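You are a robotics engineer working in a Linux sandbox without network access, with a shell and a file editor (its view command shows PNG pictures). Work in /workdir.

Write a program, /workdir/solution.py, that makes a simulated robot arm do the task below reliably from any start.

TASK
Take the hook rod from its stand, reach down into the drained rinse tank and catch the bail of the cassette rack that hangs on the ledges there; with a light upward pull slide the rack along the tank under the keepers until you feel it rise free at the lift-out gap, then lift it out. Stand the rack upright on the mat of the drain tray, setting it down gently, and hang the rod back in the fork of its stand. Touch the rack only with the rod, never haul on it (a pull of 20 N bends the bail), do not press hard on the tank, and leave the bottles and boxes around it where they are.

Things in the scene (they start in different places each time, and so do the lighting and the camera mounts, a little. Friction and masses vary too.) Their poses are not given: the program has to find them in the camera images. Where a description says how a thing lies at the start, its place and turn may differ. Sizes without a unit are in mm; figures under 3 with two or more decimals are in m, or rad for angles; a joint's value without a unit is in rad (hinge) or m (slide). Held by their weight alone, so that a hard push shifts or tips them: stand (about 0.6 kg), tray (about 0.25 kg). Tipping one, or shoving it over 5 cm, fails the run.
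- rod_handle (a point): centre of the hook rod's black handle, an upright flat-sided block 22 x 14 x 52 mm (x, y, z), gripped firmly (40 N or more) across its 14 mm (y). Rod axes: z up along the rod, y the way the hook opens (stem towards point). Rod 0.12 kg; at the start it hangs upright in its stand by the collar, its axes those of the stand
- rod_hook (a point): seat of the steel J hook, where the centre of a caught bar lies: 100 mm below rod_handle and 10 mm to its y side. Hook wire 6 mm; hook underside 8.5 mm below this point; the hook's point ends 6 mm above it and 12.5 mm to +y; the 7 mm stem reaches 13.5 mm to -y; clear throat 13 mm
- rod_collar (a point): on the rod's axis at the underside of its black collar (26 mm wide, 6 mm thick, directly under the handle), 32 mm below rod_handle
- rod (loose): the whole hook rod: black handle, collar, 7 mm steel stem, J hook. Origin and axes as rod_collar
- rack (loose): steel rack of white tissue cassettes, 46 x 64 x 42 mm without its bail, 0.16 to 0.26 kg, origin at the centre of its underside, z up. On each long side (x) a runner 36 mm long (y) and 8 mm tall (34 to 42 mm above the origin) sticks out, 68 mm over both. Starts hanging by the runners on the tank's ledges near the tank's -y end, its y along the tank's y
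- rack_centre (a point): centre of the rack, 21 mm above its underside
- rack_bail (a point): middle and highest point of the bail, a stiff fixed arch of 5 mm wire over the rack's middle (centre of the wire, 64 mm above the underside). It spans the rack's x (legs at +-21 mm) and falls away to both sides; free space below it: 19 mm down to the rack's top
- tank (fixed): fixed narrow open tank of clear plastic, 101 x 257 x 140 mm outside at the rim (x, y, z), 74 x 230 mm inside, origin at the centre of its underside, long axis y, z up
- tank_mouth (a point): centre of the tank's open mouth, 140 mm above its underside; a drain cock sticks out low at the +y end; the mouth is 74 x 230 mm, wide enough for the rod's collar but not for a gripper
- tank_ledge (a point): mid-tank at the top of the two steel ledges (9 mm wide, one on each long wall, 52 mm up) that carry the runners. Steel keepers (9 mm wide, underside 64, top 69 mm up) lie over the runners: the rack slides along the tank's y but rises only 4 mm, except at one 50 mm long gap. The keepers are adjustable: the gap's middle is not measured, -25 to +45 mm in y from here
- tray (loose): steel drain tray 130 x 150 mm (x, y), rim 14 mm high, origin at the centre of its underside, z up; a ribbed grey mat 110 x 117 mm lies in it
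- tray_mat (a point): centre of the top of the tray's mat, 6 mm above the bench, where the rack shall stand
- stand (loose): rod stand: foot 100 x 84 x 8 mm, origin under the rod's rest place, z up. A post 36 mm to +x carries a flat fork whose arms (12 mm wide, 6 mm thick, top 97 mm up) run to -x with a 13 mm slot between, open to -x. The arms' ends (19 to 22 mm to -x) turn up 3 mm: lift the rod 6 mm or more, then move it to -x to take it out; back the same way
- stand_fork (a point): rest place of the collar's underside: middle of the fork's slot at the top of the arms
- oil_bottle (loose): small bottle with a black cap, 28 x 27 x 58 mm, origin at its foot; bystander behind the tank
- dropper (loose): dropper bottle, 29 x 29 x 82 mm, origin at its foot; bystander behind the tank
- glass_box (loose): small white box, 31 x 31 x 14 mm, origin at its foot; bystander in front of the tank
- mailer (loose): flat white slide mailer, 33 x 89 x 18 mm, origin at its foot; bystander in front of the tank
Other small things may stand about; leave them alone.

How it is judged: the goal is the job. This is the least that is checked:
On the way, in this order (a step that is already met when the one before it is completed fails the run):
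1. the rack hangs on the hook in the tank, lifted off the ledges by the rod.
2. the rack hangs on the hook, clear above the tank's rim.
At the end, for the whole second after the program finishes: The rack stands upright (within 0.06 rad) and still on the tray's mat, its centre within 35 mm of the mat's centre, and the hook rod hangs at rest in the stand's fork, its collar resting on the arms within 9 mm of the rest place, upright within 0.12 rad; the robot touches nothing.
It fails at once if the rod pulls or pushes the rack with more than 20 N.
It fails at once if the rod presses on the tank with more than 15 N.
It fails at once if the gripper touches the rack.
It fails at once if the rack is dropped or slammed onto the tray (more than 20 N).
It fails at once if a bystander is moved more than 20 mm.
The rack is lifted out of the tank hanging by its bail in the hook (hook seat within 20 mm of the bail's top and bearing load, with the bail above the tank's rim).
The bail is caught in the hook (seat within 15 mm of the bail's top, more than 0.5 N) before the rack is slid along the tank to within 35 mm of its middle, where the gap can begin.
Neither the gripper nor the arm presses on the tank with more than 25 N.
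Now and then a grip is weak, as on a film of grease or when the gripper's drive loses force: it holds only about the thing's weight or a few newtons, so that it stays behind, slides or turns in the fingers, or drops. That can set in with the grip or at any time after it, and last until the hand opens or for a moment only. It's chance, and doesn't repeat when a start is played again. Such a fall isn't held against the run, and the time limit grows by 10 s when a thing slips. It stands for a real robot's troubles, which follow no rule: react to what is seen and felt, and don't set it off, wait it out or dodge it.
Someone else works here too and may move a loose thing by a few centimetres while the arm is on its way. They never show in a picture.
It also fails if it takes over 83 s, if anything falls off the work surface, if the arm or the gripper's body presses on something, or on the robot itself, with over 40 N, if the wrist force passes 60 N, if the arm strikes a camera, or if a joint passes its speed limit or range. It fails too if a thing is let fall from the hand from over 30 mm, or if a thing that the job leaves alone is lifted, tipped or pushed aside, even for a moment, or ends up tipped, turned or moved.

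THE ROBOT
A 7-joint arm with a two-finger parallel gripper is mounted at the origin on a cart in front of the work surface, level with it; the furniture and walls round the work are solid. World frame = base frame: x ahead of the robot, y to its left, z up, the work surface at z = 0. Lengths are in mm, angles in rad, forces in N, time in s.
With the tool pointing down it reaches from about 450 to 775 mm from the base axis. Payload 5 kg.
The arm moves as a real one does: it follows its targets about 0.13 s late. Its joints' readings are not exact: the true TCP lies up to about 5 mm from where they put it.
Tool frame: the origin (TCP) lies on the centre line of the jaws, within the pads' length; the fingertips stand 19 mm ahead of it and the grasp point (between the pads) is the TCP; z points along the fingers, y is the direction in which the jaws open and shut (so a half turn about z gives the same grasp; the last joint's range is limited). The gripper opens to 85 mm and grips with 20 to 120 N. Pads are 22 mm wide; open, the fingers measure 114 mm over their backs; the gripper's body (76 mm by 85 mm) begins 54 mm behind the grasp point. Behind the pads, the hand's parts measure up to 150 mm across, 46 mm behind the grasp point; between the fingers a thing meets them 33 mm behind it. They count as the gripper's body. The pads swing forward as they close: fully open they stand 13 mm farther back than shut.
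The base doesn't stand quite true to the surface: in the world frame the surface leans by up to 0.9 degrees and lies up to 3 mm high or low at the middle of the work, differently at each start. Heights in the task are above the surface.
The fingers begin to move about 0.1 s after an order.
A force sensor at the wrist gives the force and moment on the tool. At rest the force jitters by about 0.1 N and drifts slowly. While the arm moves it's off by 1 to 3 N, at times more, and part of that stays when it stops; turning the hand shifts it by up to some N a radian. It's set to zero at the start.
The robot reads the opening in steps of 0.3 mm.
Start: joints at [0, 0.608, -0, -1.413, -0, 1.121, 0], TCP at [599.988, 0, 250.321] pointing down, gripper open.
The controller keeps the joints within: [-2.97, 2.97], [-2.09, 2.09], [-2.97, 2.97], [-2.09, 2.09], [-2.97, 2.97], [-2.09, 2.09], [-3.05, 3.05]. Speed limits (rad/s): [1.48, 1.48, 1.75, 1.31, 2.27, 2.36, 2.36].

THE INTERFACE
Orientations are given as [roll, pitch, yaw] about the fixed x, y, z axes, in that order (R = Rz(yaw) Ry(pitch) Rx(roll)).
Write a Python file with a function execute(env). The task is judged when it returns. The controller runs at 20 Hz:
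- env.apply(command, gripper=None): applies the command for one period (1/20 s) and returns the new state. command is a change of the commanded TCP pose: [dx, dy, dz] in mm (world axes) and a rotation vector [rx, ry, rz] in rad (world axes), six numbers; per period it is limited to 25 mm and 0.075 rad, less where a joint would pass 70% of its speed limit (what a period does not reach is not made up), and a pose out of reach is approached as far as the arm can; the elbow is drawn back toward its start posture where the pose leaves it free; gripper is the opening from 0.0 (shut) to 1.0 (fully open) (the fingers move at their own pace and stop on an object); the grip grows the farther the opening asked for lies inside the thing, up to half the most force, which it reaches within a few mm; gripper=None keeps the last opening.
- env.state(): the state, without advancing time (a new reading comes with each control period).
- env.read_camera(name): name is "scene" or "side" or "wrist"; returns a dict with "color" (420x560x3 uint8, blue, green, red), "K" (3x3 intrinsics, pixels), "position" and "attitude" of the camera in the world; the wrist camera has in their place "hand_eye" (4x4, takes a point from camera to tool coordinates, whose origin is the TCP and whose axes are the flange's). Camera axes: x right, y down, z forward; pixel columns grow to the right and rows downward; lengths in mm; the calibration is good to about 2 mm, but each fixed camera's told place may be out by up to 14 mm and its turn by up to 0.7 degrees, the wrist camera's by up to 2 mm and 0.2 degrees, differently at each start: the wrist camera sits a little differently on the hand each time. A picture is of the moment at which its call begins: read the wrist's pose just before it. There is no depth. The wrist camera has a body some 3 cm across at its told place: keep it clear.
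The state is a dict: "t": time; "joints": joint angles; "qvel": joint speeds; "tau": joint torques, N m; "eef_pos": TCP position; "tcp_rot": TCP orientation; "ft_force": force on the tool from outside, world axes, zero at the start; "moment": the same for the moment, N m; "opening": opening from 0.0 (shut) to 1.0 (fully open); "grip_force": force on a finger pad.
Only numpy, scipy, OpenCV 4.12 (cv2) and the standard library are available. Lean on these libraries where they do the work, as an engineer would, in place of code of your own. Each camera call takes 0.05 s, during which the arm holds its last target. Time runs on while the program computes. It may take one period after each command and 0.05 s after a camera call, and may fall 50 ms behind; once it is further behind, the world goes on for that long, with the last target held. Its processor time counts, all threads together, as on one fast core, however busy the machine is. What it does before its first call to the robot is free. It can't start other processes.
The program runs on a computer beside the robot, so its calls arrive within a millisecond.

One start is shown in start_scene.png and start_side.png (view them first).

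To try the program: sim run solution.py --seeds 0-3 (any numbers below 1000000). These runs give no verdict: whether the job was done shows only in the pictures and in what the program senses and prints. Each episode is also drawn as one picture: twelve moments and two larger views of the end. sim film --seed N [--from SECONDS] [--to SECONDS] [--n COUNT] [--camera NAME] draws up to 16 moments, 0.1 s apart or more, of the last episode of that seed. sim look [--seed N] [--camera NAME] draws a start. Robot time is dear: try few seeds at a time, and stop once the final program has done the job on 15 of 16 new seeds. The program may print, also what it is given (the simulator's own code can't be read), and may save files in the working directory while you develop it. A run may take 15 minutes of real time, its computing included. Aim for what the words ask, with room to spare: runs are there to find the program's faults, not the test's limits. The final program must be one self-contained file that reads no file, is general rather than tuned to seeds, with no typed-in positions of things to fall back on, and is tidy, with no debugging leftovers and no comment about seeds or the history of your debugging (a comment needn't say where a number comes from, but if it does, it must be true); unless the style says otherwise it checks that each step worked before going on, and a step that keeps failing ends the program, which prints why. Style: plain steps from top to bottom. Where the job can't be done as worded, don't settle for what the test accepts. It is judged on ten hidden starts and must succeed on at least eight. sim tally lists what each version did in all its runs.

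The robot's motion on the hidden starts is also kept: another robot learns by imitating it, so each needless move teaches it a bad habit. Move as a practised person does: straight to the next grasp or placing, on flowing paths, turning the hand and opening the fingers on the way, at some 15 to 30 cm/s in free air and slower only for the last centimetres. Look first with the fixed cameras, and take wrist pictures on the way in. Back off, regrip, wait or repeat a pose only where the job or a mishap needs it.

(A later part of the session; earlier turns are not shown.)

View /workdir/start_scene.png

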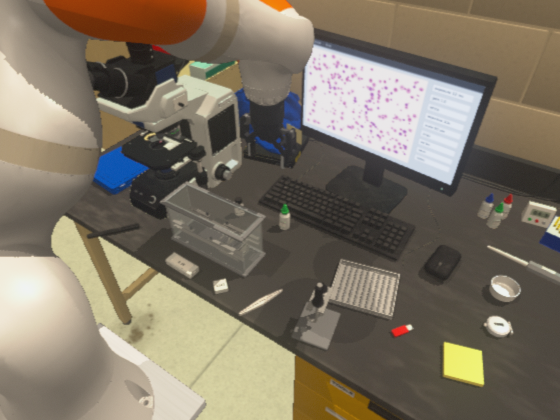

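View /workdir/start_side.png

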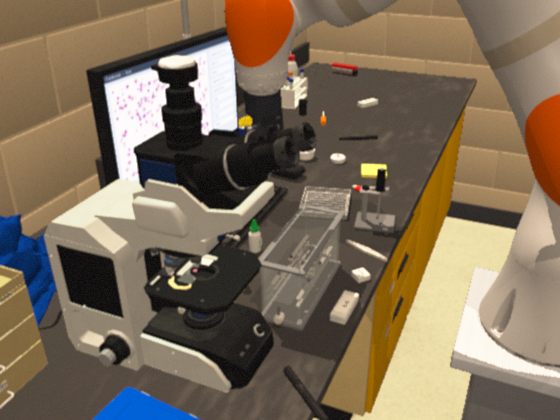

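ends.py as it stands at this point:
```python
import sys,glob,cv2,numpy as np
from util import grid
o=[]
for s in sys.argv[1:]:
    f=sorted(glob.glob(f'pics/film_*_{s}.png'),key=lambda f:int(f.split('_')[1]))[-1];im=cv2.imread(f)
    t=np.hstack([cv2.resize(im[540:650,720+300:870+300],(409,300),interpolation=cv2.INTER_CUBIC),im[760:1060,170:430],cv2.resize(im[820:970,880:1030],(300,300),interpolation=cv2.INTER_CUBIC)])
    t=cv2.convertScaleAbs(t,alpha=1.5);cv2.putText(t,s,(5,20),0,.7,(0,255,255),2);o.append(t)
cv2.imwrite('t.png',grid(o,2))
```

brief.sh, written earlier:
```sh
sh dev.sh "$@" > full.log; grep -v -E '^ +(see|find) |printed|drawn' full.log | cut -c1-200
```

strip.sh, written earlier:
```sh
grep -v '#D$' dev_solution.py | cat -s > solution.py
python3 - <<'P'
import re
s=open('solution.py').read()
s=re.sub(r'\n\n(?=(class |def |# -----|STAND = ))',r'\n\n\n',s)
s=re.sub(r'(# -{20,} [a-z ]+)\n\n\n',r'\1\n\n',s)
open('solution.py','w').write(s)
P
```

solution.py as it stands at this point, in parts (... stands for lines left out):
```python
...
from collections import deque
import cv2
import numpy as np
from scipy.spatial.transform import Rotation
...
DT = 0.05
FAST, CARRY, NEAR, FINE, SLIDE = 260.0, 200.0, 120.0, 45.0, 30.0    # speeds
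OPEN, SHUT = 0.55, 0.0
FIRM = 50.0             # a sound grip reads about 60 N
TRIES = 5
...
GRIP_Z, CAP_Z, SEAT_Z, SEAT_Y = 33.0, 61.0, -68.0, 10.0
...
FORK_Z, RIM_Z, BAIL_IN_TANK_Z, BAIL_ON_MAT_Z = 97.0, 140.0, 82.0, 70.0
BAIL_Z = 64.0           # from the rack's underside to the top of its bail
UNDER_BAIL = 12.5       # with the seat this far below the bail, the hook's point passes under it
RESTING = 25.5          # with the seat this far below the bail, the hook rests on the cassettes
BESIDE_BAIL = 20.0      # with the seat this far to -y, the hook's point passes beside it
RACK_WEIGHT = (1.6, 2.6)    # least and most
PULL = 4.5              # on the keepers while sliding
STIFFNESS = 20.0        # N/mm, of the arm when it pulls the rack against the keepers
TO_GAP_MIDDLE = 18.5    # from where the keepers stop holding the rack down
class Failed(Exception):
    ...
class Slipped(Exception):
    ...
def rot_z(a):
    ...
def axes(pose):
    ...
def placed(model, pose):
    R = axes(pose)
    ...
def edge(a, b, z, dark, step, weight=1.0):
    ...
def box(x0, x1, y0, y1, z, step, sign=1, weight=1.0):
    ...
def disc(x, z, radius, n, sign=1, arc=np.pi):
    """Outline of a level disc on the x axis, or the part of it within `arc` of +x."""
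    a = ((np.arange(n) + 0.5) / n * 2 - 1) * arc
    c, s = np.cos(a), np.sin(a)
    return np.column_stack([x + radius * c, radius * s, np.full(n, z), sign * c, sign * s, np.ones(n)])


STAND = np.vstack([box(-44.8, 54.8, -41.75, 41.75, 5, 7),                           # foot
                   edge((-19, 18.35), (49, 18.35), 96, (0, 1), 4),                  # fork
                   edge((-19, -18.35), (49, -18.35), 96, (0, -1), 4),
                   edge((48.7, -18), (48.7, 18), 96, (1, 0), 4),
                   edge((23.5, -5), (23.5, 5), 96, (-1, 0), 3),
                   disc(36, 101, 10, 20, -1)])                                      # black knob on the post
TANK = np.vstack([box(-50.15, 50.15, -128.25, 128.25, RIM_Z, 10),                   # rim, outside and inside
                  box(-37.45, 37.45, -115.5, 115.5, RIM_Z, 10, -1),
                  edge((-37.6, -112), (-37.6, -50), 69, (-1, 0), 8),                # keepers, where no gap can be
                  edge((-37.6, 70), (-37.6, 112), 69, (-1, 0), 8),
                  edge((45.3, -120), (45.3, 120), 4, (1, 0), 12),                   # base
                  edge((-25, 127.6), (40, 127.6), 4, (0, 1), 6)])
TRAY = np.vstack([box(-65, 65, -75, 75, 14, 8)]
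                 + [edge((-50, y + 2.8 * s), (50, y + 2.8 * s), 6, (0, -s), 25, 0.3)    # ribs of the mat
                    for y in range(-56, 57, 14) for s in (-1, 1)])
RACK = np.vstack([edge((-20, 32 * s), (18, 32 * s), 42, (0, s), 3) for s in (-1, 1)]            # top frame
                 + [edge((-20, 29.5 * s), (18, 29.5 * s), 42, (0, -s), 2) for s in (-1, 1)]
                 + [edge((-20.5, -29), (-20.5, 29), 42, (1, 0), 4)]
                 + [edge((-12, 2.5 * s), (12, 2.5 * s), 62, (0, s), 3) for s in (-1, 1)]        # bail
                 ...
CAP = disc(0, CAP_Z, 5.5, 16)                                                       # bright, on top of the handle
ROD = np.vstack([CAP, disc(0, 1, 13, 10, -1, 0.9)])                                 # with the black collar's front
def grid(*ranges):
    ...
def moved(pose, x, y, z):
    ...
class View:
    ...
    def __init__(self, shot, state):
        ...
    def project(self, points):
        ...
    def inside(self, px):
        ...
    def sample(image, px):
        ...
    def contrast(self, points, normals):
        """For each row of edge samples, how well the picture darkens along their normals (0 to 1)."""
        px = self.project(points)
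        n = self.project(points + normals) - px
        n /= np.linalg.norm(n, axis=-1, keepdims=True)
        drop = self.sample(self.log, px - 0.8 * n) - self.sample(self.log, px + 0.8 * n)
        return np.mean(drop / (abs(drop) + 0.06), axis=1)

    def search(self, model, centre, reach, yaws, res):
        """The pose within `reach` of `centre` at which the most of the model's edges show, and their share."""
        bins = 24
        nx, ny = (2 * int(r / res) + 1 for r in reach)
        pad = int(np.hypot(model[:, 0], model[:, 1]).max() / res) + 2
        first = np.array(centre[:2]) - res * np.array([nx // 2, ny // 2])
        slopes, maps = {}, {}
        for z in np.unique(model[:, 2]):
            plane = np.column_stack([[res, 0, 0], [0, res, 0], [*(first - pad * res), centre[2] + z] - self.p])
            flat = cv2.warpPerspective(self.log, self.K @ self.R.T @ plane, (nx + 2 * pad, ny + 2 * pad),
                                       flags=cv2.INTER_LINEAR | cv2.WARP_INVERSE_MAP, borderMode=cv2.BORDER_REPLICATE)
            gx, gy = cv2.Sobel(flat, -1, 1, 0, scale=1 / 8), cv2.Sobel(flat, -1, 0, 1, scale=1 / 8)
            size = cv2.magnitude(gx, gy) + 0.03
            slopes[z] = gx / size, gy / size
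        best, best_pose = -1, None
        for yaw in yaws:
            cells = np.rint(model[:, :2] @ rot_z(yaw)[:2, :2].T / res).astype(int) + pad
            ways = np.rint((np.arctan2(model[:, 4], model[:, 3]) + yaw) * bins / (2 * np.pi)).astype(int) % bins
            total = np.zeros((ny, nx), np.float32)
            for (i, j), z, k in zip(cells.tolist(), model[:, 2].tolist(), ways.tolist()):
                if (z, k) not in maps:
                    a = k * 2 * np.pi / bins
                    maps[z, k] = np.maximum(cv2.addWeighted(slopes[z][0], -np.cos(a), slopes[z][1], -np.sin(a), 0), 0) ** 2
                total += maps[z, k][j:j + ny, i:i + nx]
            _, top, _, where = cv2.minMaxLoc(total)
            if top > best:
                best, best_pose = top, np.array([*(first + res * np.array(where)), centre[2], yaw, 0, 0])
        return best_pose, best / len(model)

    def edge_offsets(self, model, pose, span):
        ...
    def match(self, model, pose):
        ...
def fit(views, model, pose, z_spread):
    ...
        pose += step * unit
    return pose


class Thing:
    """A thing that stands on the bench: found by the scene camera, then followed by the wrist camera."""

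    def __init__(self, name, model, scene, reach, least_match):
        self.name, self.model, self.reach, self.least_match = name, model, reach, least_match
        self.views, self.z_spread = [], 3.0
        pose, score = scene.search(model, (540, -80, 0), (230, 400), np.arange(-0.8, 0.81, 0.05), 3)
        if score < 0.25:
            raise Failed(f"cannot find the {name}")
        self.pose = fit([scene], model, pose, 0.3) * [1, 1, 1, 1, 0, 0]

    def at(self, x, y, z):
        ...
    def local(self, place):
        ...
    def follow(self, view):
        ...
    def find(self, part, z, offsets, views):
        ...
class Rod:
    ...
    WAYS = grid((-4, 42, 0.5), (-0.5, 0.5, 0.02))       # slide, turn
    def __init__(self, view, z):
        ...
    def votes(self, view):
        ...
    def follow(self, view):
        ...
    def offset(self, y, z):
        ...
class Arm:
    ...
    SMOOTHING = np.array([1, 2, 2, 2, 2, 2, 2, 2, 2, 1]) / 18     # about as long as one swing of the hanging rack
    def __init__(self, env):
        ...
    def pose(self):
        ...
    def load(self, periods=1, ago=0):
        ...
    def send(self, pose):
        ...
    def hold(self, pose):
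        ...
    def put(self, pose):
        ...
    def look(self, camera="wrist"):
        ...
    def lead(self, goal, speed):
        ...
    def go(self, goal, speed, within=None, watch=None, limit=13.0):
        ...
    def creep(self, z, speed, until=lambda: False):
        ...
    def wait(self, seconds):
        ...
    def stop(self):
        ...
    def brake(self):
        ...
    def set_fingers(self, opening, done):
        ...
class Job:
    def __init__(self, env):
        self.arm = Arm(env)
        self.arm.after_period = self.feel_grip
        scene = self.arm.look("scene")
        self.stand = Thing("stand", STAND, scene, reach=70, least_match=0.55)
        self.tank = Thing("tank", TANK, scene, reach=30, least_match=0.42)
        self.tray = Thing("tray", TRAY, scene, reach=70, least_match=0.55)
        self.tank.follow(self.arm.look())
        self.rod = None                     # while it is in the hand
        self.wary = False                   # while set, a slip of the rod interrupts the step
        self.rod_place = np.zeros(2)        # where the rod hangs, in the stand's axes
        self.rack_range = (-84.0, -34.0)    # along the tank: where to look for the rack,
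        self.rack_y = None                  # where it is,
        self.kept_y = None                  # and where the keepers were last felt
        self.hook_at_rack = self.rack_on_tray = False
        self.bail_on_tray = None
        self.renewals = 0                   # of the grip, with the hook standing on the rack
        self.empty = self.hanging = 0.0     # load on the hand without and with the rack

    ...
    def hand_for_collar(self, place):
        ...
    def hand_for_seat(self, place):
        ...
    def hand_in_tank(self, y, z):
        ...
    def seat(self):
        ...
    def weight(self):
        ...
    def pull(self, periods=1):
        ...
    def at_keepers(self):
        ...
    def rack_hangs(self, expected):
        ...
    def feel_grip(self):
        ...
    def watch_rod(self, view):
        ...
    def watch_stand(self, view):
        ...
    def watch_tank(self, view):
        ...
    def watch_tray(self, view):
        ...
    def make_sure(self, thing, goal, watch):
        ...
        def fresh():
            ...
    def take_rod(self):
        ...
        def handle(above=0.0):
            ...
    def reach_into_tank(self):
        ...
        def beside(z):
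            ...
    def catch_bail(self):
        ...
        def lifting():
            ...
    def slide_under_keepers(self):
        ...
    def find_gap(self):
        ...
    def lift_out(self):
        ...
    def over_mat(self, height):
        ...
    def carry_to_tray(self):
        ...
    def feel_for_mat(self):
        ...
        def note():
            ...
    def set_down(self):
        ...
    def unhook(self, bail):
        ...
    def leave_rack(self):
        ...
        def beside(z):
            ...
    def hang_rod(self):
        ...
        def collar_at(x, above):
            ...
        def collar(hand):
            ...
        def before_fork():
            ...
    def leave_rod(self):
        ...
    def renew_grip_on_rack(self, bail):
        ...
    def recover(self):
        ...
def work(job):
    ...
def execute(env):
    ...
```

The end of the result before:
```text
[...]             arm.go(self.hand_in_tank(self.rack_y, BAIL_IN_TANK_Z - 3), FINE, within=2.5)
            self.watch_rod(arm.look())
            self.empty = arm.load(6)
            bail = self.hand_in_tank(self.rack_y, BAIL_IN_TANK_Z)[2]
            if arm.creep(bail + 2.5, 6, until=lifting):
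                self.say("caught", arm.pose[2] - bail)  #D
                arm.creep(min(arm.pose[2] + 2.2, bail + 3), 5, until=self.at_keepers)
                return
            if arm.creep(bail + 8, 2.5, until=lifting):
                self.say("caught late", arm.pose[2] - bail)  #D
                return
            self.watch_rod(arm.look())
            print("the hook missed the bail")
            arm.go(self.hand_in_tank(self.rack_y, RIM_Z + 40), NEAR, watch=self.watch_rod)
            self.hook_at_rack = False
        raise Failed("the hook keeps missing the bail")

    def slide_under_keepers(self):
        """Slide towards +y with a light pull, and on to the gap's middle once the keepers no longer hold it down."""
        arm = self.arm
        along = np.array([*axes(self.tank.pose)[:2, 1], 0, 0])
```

```bash
cd /workdir && python3 - <<'P'
s=open('dev_solution.py').read()
def rep(a,b):
    global s
    assert s.count(a)==1,a
    s=s.replace(a,b)
rep('''TRAY = np.vstack([box(-65''','''TANK_FROM_AFAR = np.vstack([TANK, edge((-45.3, -125), (-45.3, 125), 2, (-1, 0), 10),    # with the rest of its base
                            edge((-45, -127.6), (45, -127.6), 2, (0, -1), 8)])
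TRAY = np.vstack([box(-65''')
rep('''    def search(self, model, centre, reach, yaws, res):
        """The pose within `reach` of `centre` at which the most of the model's edges show, and their share."""
        bins = 24
''','''    def search(self, model, centre, reach, yaws, res, cluttered=False):
        """The pose within `reach` of `centre` at which the model's edges show best, and its score (1 at most).

        In a cluttered picture faint edges count more fully, and edges that cross the model's count against a pose.
        """
        bins, faint = 24, 0.015 if cluttered else 0.03
''')
rep('cv2.magnitude(gx, gy) + 0.03','cv2.magnitude(gx, gy) + faint')
rep('''                    maps[z, k] = np.maximum(cv2.addWeighted(slopes[z][0], -np.cos(a), slopes[z][1], -np.sin(a), 0), 0) ** 2
''','''                    gx, gy = slopes[z]
                    agreeing = np.maximum(cv2.addWeighted(gx, -np.cos(a), gy, -np.sin(a), 0), 0) ** 2
                    maps[z, k] = 2 * agreeing - gx * gx - gy * gy if cluttered else agreeing
''')
rep('''    def __init__(self, name, model, scene, reach, least_match):''','''    def __init__(self, name, model, scene, reach, least_match, from_afar=None):''')
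rep('''        pose, score = scene.search(model, (540, -80, 0), (230, 400), np.arange(-0.8, 0.81, 0.05), 3)
        if score < 0.25:''','''        pose, score = scene.search(model if from_afar is None else from_afar, (540, -80, 0), (230, 400),
                                   np.arange(-0.8, 0.81, 0.05), 3, cluttered=True)
        print('   coarse', name, pose.round(2), round(score, 2))  #D
        if score < 0.13:''')
rep('least_match=0.42)','least_match=0.42, from_afar=TANK_FROM_AFAR)')
open('dev_solution.py','w').write(s)
P
sh strip.sh; grep -n -E '#D|say\(|seed' solution.py; cat inj.txt
cat > t13.py <<'P'
import pickle,glob,numpy as np,time
from solution import *
np.set_printoptions(precision=2,suppress=True,linewidth=220)
for f in sorted(glob.glob('d/s*.pkl')):
    d=pickle.load(open(f,'rb'));v=View(d['scene'],d['state']);t=time.process_time()
    T=[Thing('s',STAND,v,70,.55),Thing('t',TANK,v,30,.42,TANK_FROM_AFAR),Thing('y',TRAY,v,70,.55)]
    print(f,*[q.pose[[0,1,3]] for q in T],round(time.process_time()-t,2))
P
python3 t13.py; sh brief.sh 205
```

```text
None
d/s0.pkl [ 445.62 -310.48   -0.06] [442.93  71.46   0.19] [ 598.81 -319.82   -0.2 ] 0.23
d/s1.pkl [ 592.05 -304.53   -0.15] [588.95   2.19   0.08] [ 428.02 -257.3    -0.03] 0.2
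d/s10.pkl [ 607.96 -303.26    0.23] [538.23 102.98   0.1 ] [ 439.03 -277.96    0.25] 0.21
d/s11.pkl [ 587.35 -315.31    0.05] [503.03  65.83   0.13] [ 420.72 -296.52    0.18] 0.22
d/s12.pkl [ 424.5  -230.98   -0.18] [514.7   18.43   0.  ] [ 599.6  -225.63   -0.02] 0.22
d/s13.pkl [ 428.03 -289.7    -0.01] [606.18  19.42   0.03] [ 605.02 -341.82   -0.06] 0.2
d/s14.pkl [ 589.49 -278.76   -0.12] [544.32 -20.74   0.29] [ 427.93 -249.72    0.01] 0.2
d/s15.pkl [ 585.5  -338.64    0.26] [548.4  -10.34   0.14] [ 422.93 -273.95    0.22] 0.21
d/s2.pkl [ 425.88 -274.98   -0.24] [501.86  89.84   0.28] [ 590.59 -299.65    0.09] 0.21
d/s205.pkl [ 605.15 -333.57    0.21] [524.03  36.69   0.3 ] [ 437.09 -274.78    0.26] 0.2
d/s3.pkl [ 598.26 -307.99   -0.12] [506.22  71.79   0.33] [ 431.16 -285.13    0.28] 0.19
d/s300.pkl [ 587.96 -354.18   -0.05] [510.96  27.64  -0.17] [ 431.27 -283.93   -0.05] 0.2
d/s301.pkl [ 616.73 -324.96   -0.21] [532.28 -15.52   0.1 ] [ 452.54 -282.98   -0.2 ] 0.21
d/s302.pkl [ 585.97 -287.44    0.12] [540.23  20.03  -0.02] [ 416.67 -281.25   -0.11] 0.2
d/s303.pkl [ 447.37 -260.68   -0.18] [537.39 -36.96  -0.11] [ 597.49 -308.39    0.02] 0.2
d/s304.pkl [ 592.95 -261.76    0.11] [561.39 -16.52  -0.33] [ 427.29 -261.28   -0.06] 0.21
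d/s305.pkl [ 603.39 -293.73    0.11] [571.13  56.06  -0.33] [ 430.19 -294.47   -0.21] 0.2
d/s306.pkl [ 426.46 -266.68   -0.2 ] [460.27  23.96   0.33] [ 590.93 -288.11   -0.2 ] 0.2
d/s307.pkl [ 418.58 -284.41    0.29] [513.41 -61.59   0.27] [ 584.29 -314.67   -0.25] 0.2
d/s308.pkl [ 428.41 -290.13    0.14] [604.86  10.84   0.07] [ 568.61 -303.54    0.19] 0.21
d/s309.pkl [ 466.71 -212.69    0.13] [574.25  -2.95   0.18] [ 624.54 -267.53    0.  ] 0.21
d/s310.pkl [ 408.35 -249.3    -0.26] [404.75  56.25   0.2 ] [ 582.67 -296.36   -0.06] 0.22
d/s311.pkl [ 419.72 -292.99   -0.16] [596.05  36.29  -0.03] [ 573.77 -282.24    0.11] 0.22
d/s312.pkl [ 583.43 -316.53   -0.03] [495.6    4.56  -0.47] [ 418.75 -289.06   -0.11] 0.23
d/s313.pkl [ 403.47 -231.95   -0.06] [566.37  34.45   0.41] [ 554.1  -281.94    0.12] 0.22
d/s314.pkl [ 406.79 -274.18   -0.2 ] [553.07   6.79   0.19] [ 568.18 -310.52   -0.28] 0.22
d/s315.pkl [ 587.44 -322.33    0.01] [480.25  49.51   0.02] [ 421.58 -277.54    0.02] 0.23
d/s316.pkl [ 391.59 -241.53   -0.04] [520.63 -86.74   0.08] [ 562.67 -313.54    0.24] 0.22
d/s317.pkl [ 612.89 -314.9    -0.03] [584.34 -95.56   0.14] [ 436.89 -264.55   -0.02] 0.2
d/s318.pkl [ 408.1  -270.9     0.12] [534.63   0.7   -0.36] [ 586.78 -338.93   -0.13] 0.21
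d/s319.pkl [ 559.25 -311.88   -0.29] [578.35 -74.21   0.01] [ 411.11 -273.07    0.07] 0.22
d/s320.pkl [ 587.86 -338.57    0.22] [501.7    1.13   0.28] [ 434.34 -292.69    0.15] 0.23
d/s321.pkl [ 587.68 -323.82   -0.06] [539.77  51.08  -0.25] [ 431.92 -322.43    0.23] 0.22
d/s322.pkl [ 444.65 -284.97    0.06] [579.48 -25.36  -0.12] [ 606.42 -325.83   -0.28] 0.22
d/s323.pkl [ 595.84 -286.09   -0.06] [540.87  43.97   0.43] [ 437.   -281.26   -0.26] 0.23
d/s324.pkl [ 409.07 -264.32    0.03] [529.75  82.43   0.18] [ 583.37 -281.88    0.01] 0.21
d/s325.pkl [ 416.32 -236.84    0.27] [580.97  46.93   0.1 ] [ 598.46 -243.86   -0.03] 0.22
d/s326.pkl [ 402.38 -238.46    0.13] [531.73   7.81   0.37] [ 564.26 -311.32   -0.05] 0.23
d/s327.pkl [ 423.93 -261.92   -0.02] [611.81  47.61   0.01] [ 582.18 -282.77    0.25] 0.18
d/s328.pkl [ 435.1  -288.32   -0.32] [573.1  -66.38  -0.01] [ 601.5  -329.56   -0.14] 0.2
d/s329.pkl [ 434.26 -214.59   -0.02] [547.44  94.95   0.04] [ 584.03 -282.04   -0.27] 0.21
d/s330.pkl [ 616.49 -329.7     0.23] [586.52  48.83  -0.28] [ 446.29 -286.35    0.22] 0.17
d/s4.pkl [ 608.38 -289.2     0.07] [462.96  55.43  -0.2 ] [ 428.43 -274.64   -0.07] 0.22
d/s5.pkl [ 413.18 -260.18   -0.28] [549.37 -35.96  -0.2 ] [ 577.49 -307.85    0.21] 0.22
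d/s6.pkl [ 413.99 -243.61   -0.04] [564.88   4.63  -0.34] [ 584.83 -310.05    0.18] 0.22
d/s7.pkl [ 592.5  -270.41    0.28] [562.19   8.19  -0.12] [ 408.7  -259.38    0.02] 0.22
d/s8.pkl [ 616.66 -319.03    0.09] [519.81  -9.31   0.31] [ 443.91 -307.29   -0.05] 0.23
d/s9.pkl [ 400.75 -266.46    0.14] [565.    57.67   0.39] [ 576.3  -298.13    0.16] 0.22
seed 205: ran (25.49 s, 0.19 s of it while the program computed)
  peaks (forces smoothed over 0.04 s; joint_speed as a share of its limit): {'wrist_N': 7.19, 'joint_speed': 0.5}; upsets: ['tray was moved 21 mm at 2.4 s']
       coarse stand [ 606.  -335.     0.     0.2    0.     0. ] 0.52
       coarse tank [522.   37.    0.    0.3   0.    0. ] 0.23
       coarse tray [ 435.   -275.      0.      0.25    0.      0.  ] 0.68
       rod [ -0.25         1.25       -33.03503245] 0.84 [-0.5   0.02]
    3.09 gripped [ 609.21 -331.32  134.22    0.22] [-0.4  0.2  2.7] 58
    7.19 beside -52.5 [550.03 -45.14 176.63   0.3 ] [-0.1 -0.1 -1.3] 58
    9.49 caught 1.987317855510213 [544.03 -26.06 187.46   0.3 ] [-0.2  0.2 -2.6] 58
    10.89 keeper 1.872004326960766 5.7986121805077175 [543.98 -26.07 191.27   0.3 ] [ 0.3  0.3 -6.4] 58
    12.14 gap -40.24475729127613 -23.12490161353286 [535.28   1.94 192.38   0.3 ] [ 0.3  0.2 -2.8] 59
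    14.24 out 0.09084203039637284 [532.58   2.54 300.06   0.3 ] [-0.4  0.7 -3.6] 59
    18.14 step [3.  2.8 3.  2.4 2.5 3.  2.5 2.7 1.3 0.5 0.8 0.7 0.9 0.6 0.6 0.3] 8 [ 442.96 -304.77  166.84    0.27] [ 0.9  0.1 -0.3] 59
    18.14 down [-0.3 -0.2 71.3] [ 442.96 -304.77  166.84    0.27] [ 0.9  0.1 -0.3] 59
    19.59 left -0.9539850460287425 1.9990860539498077 [ 448.18 -324.01  191.4     0.27] [-0.2 -1.1 -1.7] 59
    22.94 rest [ 0.00865649 -0.02086525 -0.0030297 ] [ 609.81 -332.36  134.19    0.22] [-0.5  0.6  5.8] 60
    24.14 end [0.5 0.5] [ 609.82 -332.37  196.88    0.22] [ 0.5 -0.1  0.8] 0
    done: rack set down 0 mm from the mat's centre, rod hangs 1 mm from its rest place
```

```bash
cd /workdir && md5sum solution.py && sim run solution.py --seeds 400-403 | tee f400.log | cut -c1-260; python3 ends.py 205 400 401 402 403
```

View /workdir/t.png

```text
3cbcace47aa1a19a4062ece5dc8b0b6b  solution.py
seed 400: ran (25.96 s, 0.16 s of it while the program computed)
  peaks (forces smoothed over 0.04 s; joint_speed as a share of its limit): {'wrist_N': 7.23, 'joint_speed': 0.51}
  printed:
    done: rack set down 0 mm from the mat's centre, rod hangs 1 mm from its rest place
seed 401: ran (28.37 s, 0.17 s of it while the program computed)
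  peaks (forces smoothed over 0.04 s; joint_speed as a share of its limit): {'wrist_N': 10.79, 'joint_speed': 0.5}; upsets: ['tray was moved 19 mm at 18.1 s']
  printed:
    done: rack set down 1 mm from the mat's centre, rod hangs 1 mm from its rest place
seed 402: ran (25.47 s, 0.17 s of it while the program computed)
  peaks (forces smoothed over 0.04 s; joint_speed as a share of its limit): {'wrist_N': 8.41, 'joint_speed': 0.5}; upsets: ['tray was moved 20 mm at 1.3 s']
  printed:
    done: rack set down 0 mm from the mat's centre, rod hangs 2 mm from its rest place
seed 403: ran (26.23 s, 0.18 s of it while the program computed)
  peaks (forces smoothed over 0.04 s; joint_speed as a share of its limit): {'wrist_N': 7.35, 'joint_speed': 0.48}; upsets: ['tray was moved 28 mm at 1.9 s']
  printed:
    done: rack set down 0 mm from the mat's centre, rod hangs 1 mm from its rest place
seed 400 drawn, picture: /workdir/pics/film_116_400.png
seed 401 drawn, picture: /workdir/pics/film_116_401.png
seed 402 drawn, picture: /workdir/pics/film_116_402.png
seed 403 drawn, picture: /workdir/pics/film_116_403.png
4 run
```

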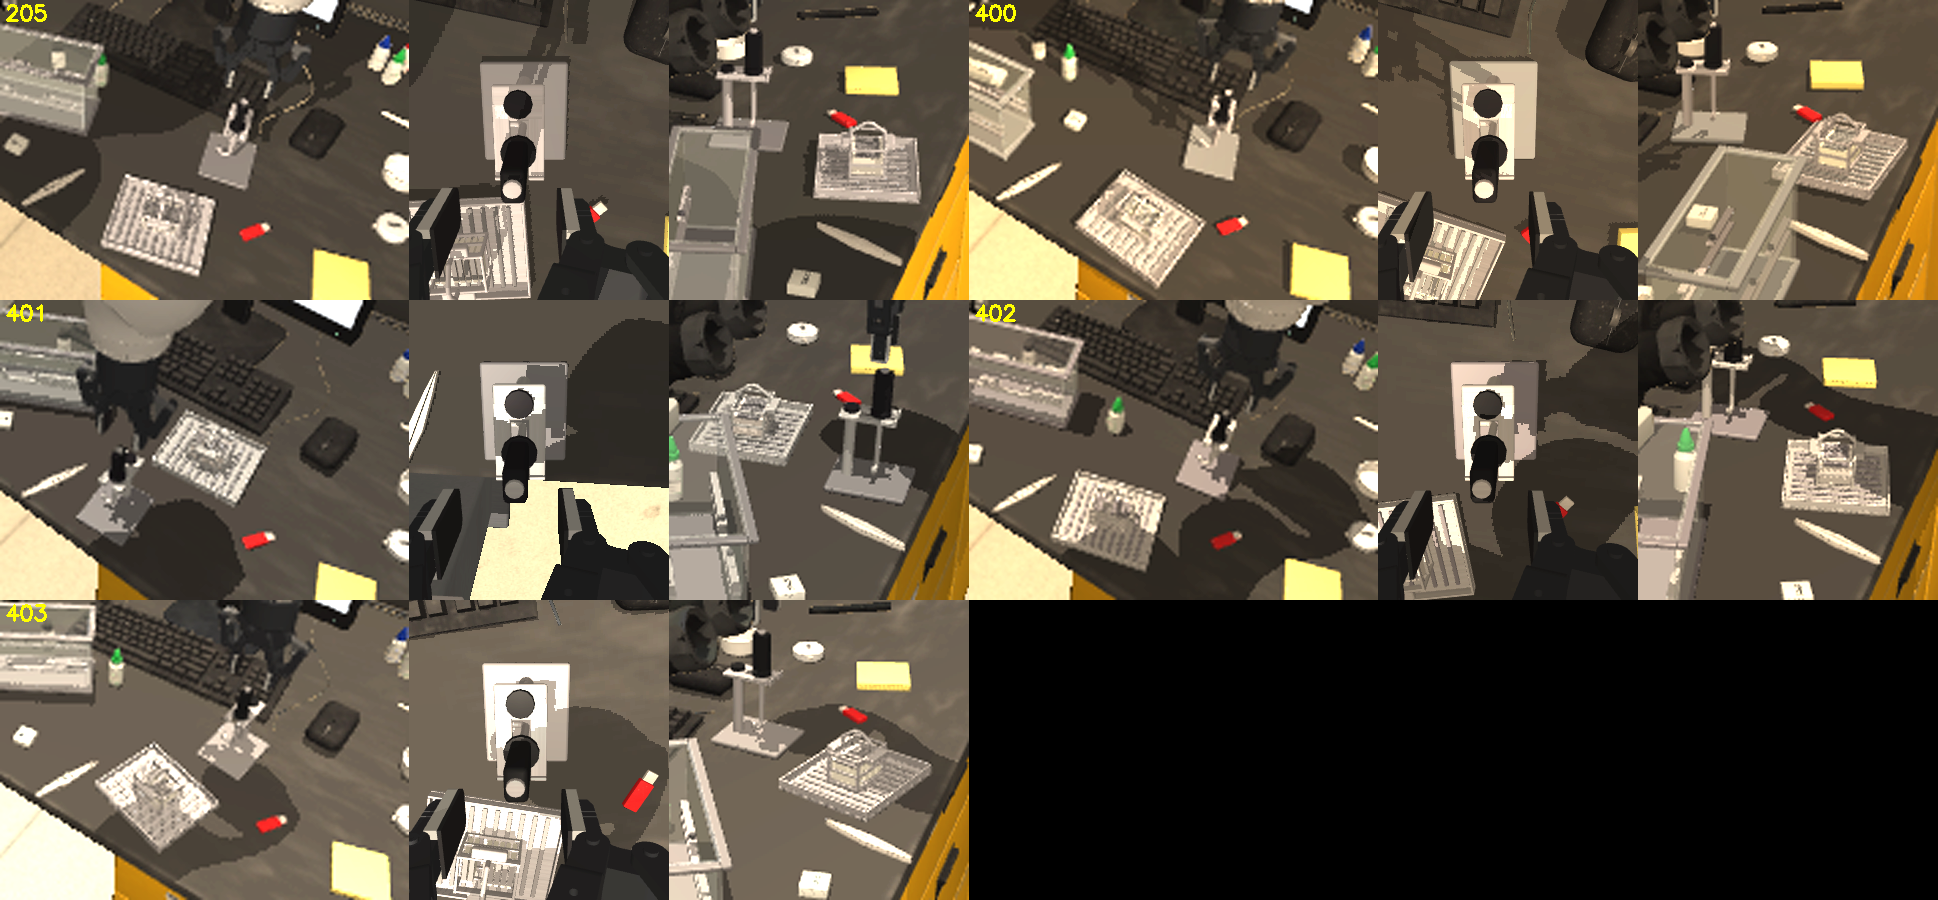

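```bash
cd /workdir && sim run solution.py --seeds 404-409 | tee f404.log | grep -v drawn | cut -c1-260; python3 ends.py 404 405 406 407 408 409
```

View /workdir/t.png

```text
seed 404: ran (27.55 s, 0.2 s of it while the program computed)
  peaks (forces smoothed over 0.04 s; joint_speed as a share of its limit): {'wrist_N': 9.72, 'joint_speed': 0.57}; upsets: ['tray was moved 27 mm at 2.2 s']
  printed:
    done: rack set down 0 mm from the mat's centre, rod hangs 0 mm from its rest place
seed 405: ran (27.47 s, 0.22 s of it while the program computed)
  peaks (forces smoothed over 0.04 s; joint_speed as a share of its limit): {'wrist_N': 10.06, 'joint_speed': 0.52}
  printed:
    done: rack set down 0 mm from the mat's centre, rod hangs 2 mm from its rest place
seed 406: ran (29.12 s, 0.17 s of it while the program computed)
  peaks (forces smoothed over 0.04 s; joint_speed as a share of its limit): {'wrist_N': 9.34, 'joint_speed': 0.51}
  printed:
    3.8 s: the grip went weak
    done: rack set down 0 mm from the mat's centre, rod hangs 0 mm from its rest place
seed 407: ran (26.62 s, 0.17 s of it while the program computed)
  peaks (forces smoothed over 0.04 s; joint_speed as a share of its limit): {'wrist_N': 8.42, 'joint_speed': 0.49}
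  printed:
    done: rack set down 0 mm from the mat's centre, rod hangs 1 mm from its rest place
seed 408: ran (28.28 s, 0.18 s of it while the program computed)
  peaks (forces smoothed over 0.04 s; joint_speed as a share of its limit): {'wrist_N': 8.22, 'joint_speed': 0.51}; upsets: ['tray was moved 26 mm at 1.1 s']
  printed:
    done: rack set down 0 mm from the mat's centre, rod hangs 0 mm from its rest place
seed 409: ran (25.82 s, 0.17 s of it while the program computed)
  peaks (forces smoothed over 0.04 s; joint_speed as a share of its limit): {'wrist_N': 8.02, 'joint_speed': 0.46}
  printed:
    done: rack set down 0 mm from the mat's centre, rod hangs 0 mm from its rest place
6 run
```

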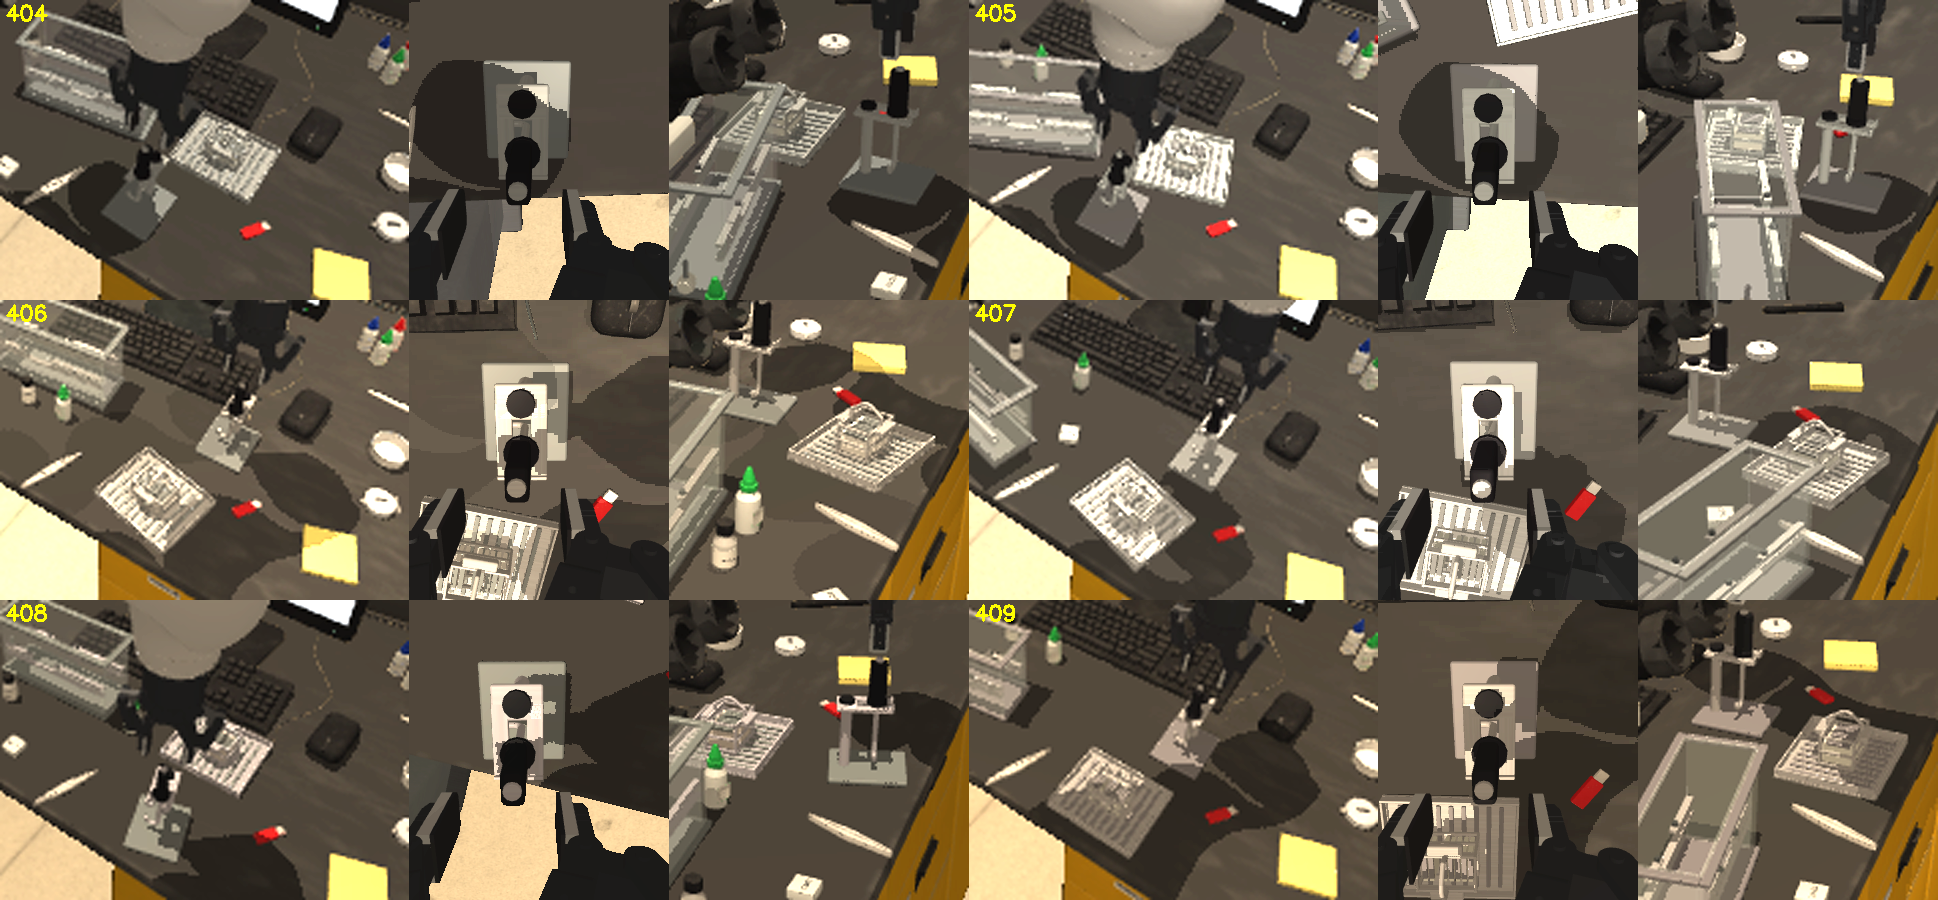

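```bash
cd /workdir && sim run solution.py --seeds 410-415 | tee f410.log | grep -v drawn | cut -c1-260; python3 ends.py 410 411 412 413 414 415; sim tally | cut -c1-260 | tail -40
```

View /workdir/t.png

```text
seed 410: ran (27.83 s, 0.18 s of it while the program computed)
  peaks (forces smoothed over 0.04 s; joint_speed as a share of its limit): {'wrist_N': 9.22, 'joint_speed': 0.48}
  printed:
    done: rack set down 0 mm from the mat's centre, rod hangs 1 mm from its rest place
seed 411: ran (28.86 s, 0.16 s of it while the program computed)
  peaks (forces smoothed over 0.04 s; joint_speed as a share of its limit): {'wrist_N': 11.83, 'joint_speed': 0.46}; upsets: ['tray was moved 29 mm at 18.2 s']
  printed:
    done: rack set down 0 mm from the mat's centre, rod hangs 1 mm from its rest place
seed 412: ran (27.17 s, 0.17 s of it while the program computed)
  peaks (forces smoothed over 0.04 s; joint_speed as a share of its limit): {'wrist_N': 8.26, 'joint_speed': 0.44}
  printed:
    done: rack set down 0 mm from the mat's centre, rod hangs 1 mm from its rest place
seed 413: ran (29.72 s, 0.17 s of it while the program computed)
  peaks (forces smoothed over 0.04 s; joint_speed as a share of its limit): {'wrist_N': 8.54, 'joint_speed': 0.54}; upsets: ['tray was moved 29 mm at 2.3 s']
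  printed:
    3.3 s: the grip went weak
    done: rack set down 1 mm from the mat's centre, rod hangs 2 mm from its rest place
seed 414: ran (28.09 s, 0.14 s of it while the program computed)
  peaks (forces smoothed over 0.04 s; joint_speed as a share of its limit): {'wrist_N': 9.38, 'joint_speed': 0.49}
  printed:
    done: rack set down 0 mm from the mat's centre, rod hangs 2 mm from its rest place
seed 415: ran (28.38 s, 0.13 s of it while the program computed)
  peaks (forces smoothed over 0.04 s; joint_speed as a share of its limit): {'wrist_N': 8.68, 'joint_speed': 0.53}
  printed:
    done: rack set down 0 mm from the mat's centre, rod hangs 1 mm from its rest place
6 run
versions 1-6: 60 runs
version 7, _dev.py: 3 runs, on seeds 2-3,5; peak wrist force 10 N, highest fall 2 mm, largest shift of a thing to be left alone 0 mm
version 8, _dev.py: 5 runs, on seeds 0,4,6-8; peak wrist force 12 N, highest fall 2 mm, largest shift of a thing to be left alone 0 mm
version 9, _dev.py: 3 runs, on seeds 4,7-8; peak wrist force 9 N, highest fall 2 mm, largest shift of a thing to be left alone 0 mm
version 10, _dev.py: 3 runs, on seeds 9-11; peak wrist force 11 N, highest fall 3 mm, largest shift of a thing to be left alone 0 mm
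version 11, _dev.py: 4 runs, on seeds 12-15; peak wrist force 10 N, highest fall 2 mm, largest shift of a thing to be left alone 0 mm
version 12, _dev.py: 3 runs, on seeds 8,12,15; peak wrist force 9 N, highest fall 58 mm, largest shift of a thing to be left alone 0 mm
version 13, _dev.py: 5 runs, on seeds 12,14,16,107,109; peak wrist force 10 N, highest fall 2 mm, largest shift of a thing to be left alone 0 mm
version 14, solution.py: 16 runs, on seeds 100-115; peak wrist force 22 N, highest fall 2 mm, largest shift of a thing to be left alone 0 mm
version 15, solution.py: 8 runs, on seeds 200-207; peak wrist force 41 N, highest fall 2 mm, largest shift of a thing to be left alone 0 mm
version 16, _dev.py: 1 runs, on seeds 205; peak wrist force 41 N, highest fall 0 mm, largest shift of a thing to be left alone 0 mm
version 17, _dev.py: 1 runs, on seeds 205; peak wrist force 7 N, highest fall 2 mm, largest shift of a thing to be left alone 0 mm
version 18, solution.py as it stands: 16 runs, on seeds 400-415; peak wrist force 12 N, highest fall 2 mm, largest shift of a thing to be left alone 0 mm
```

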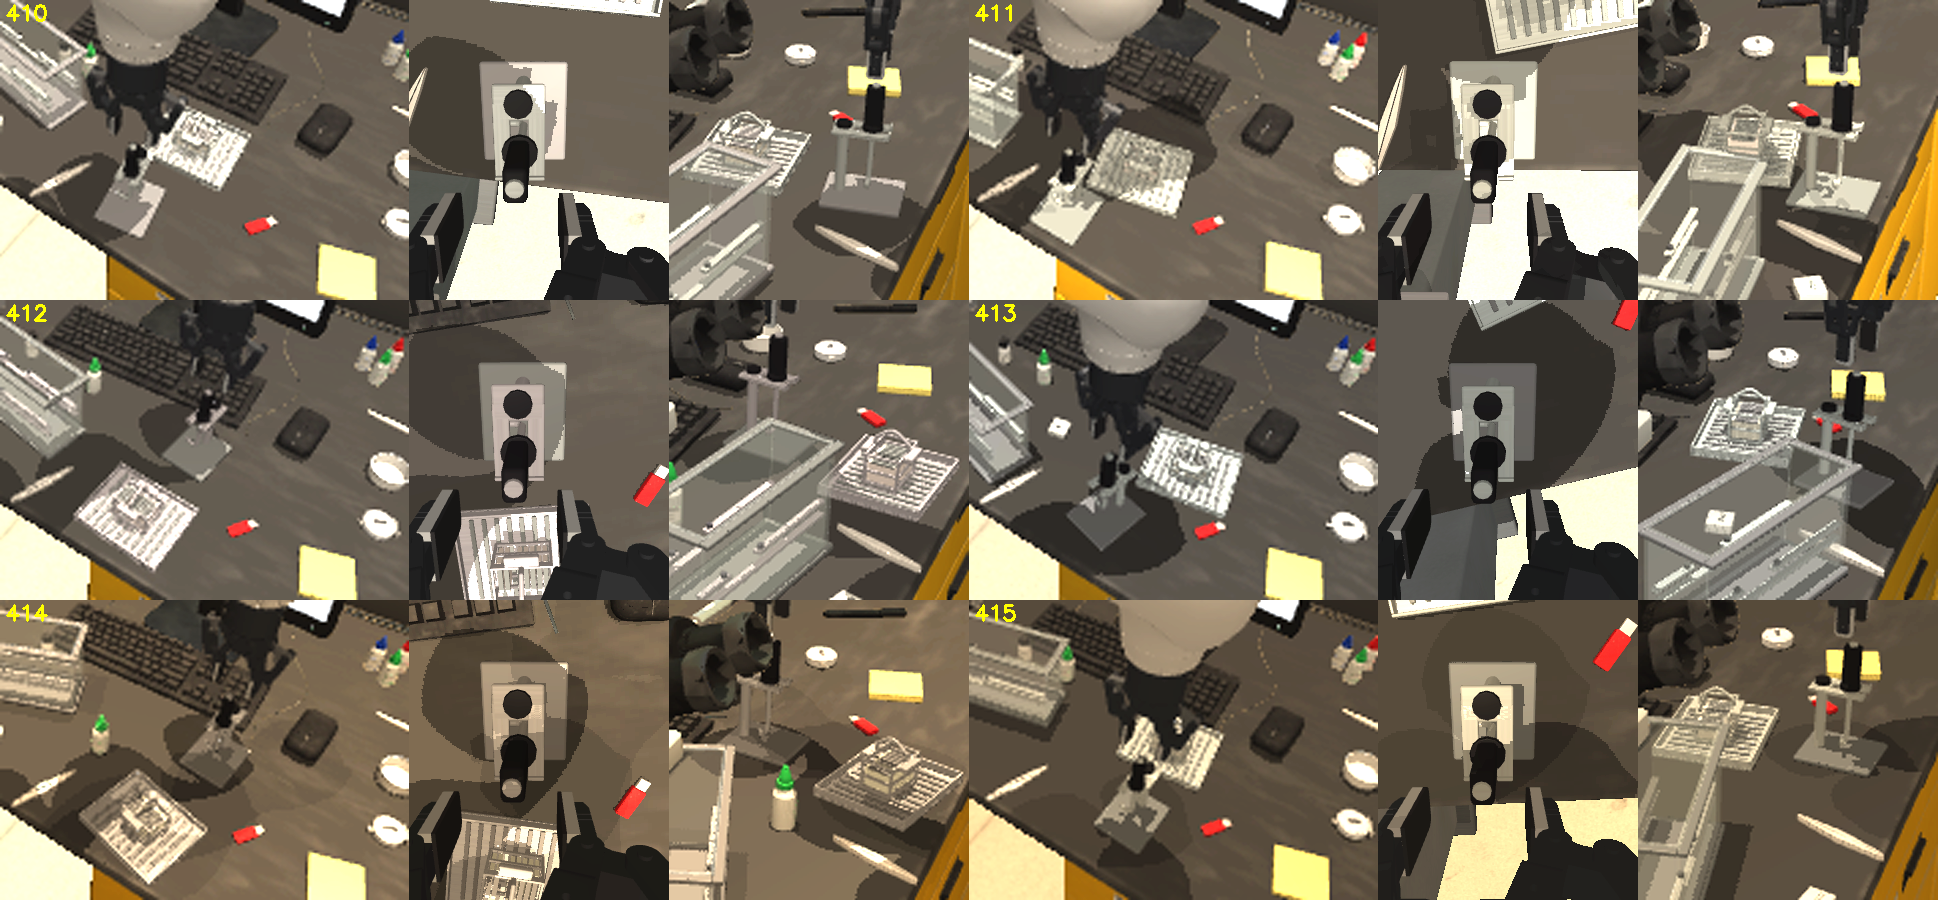

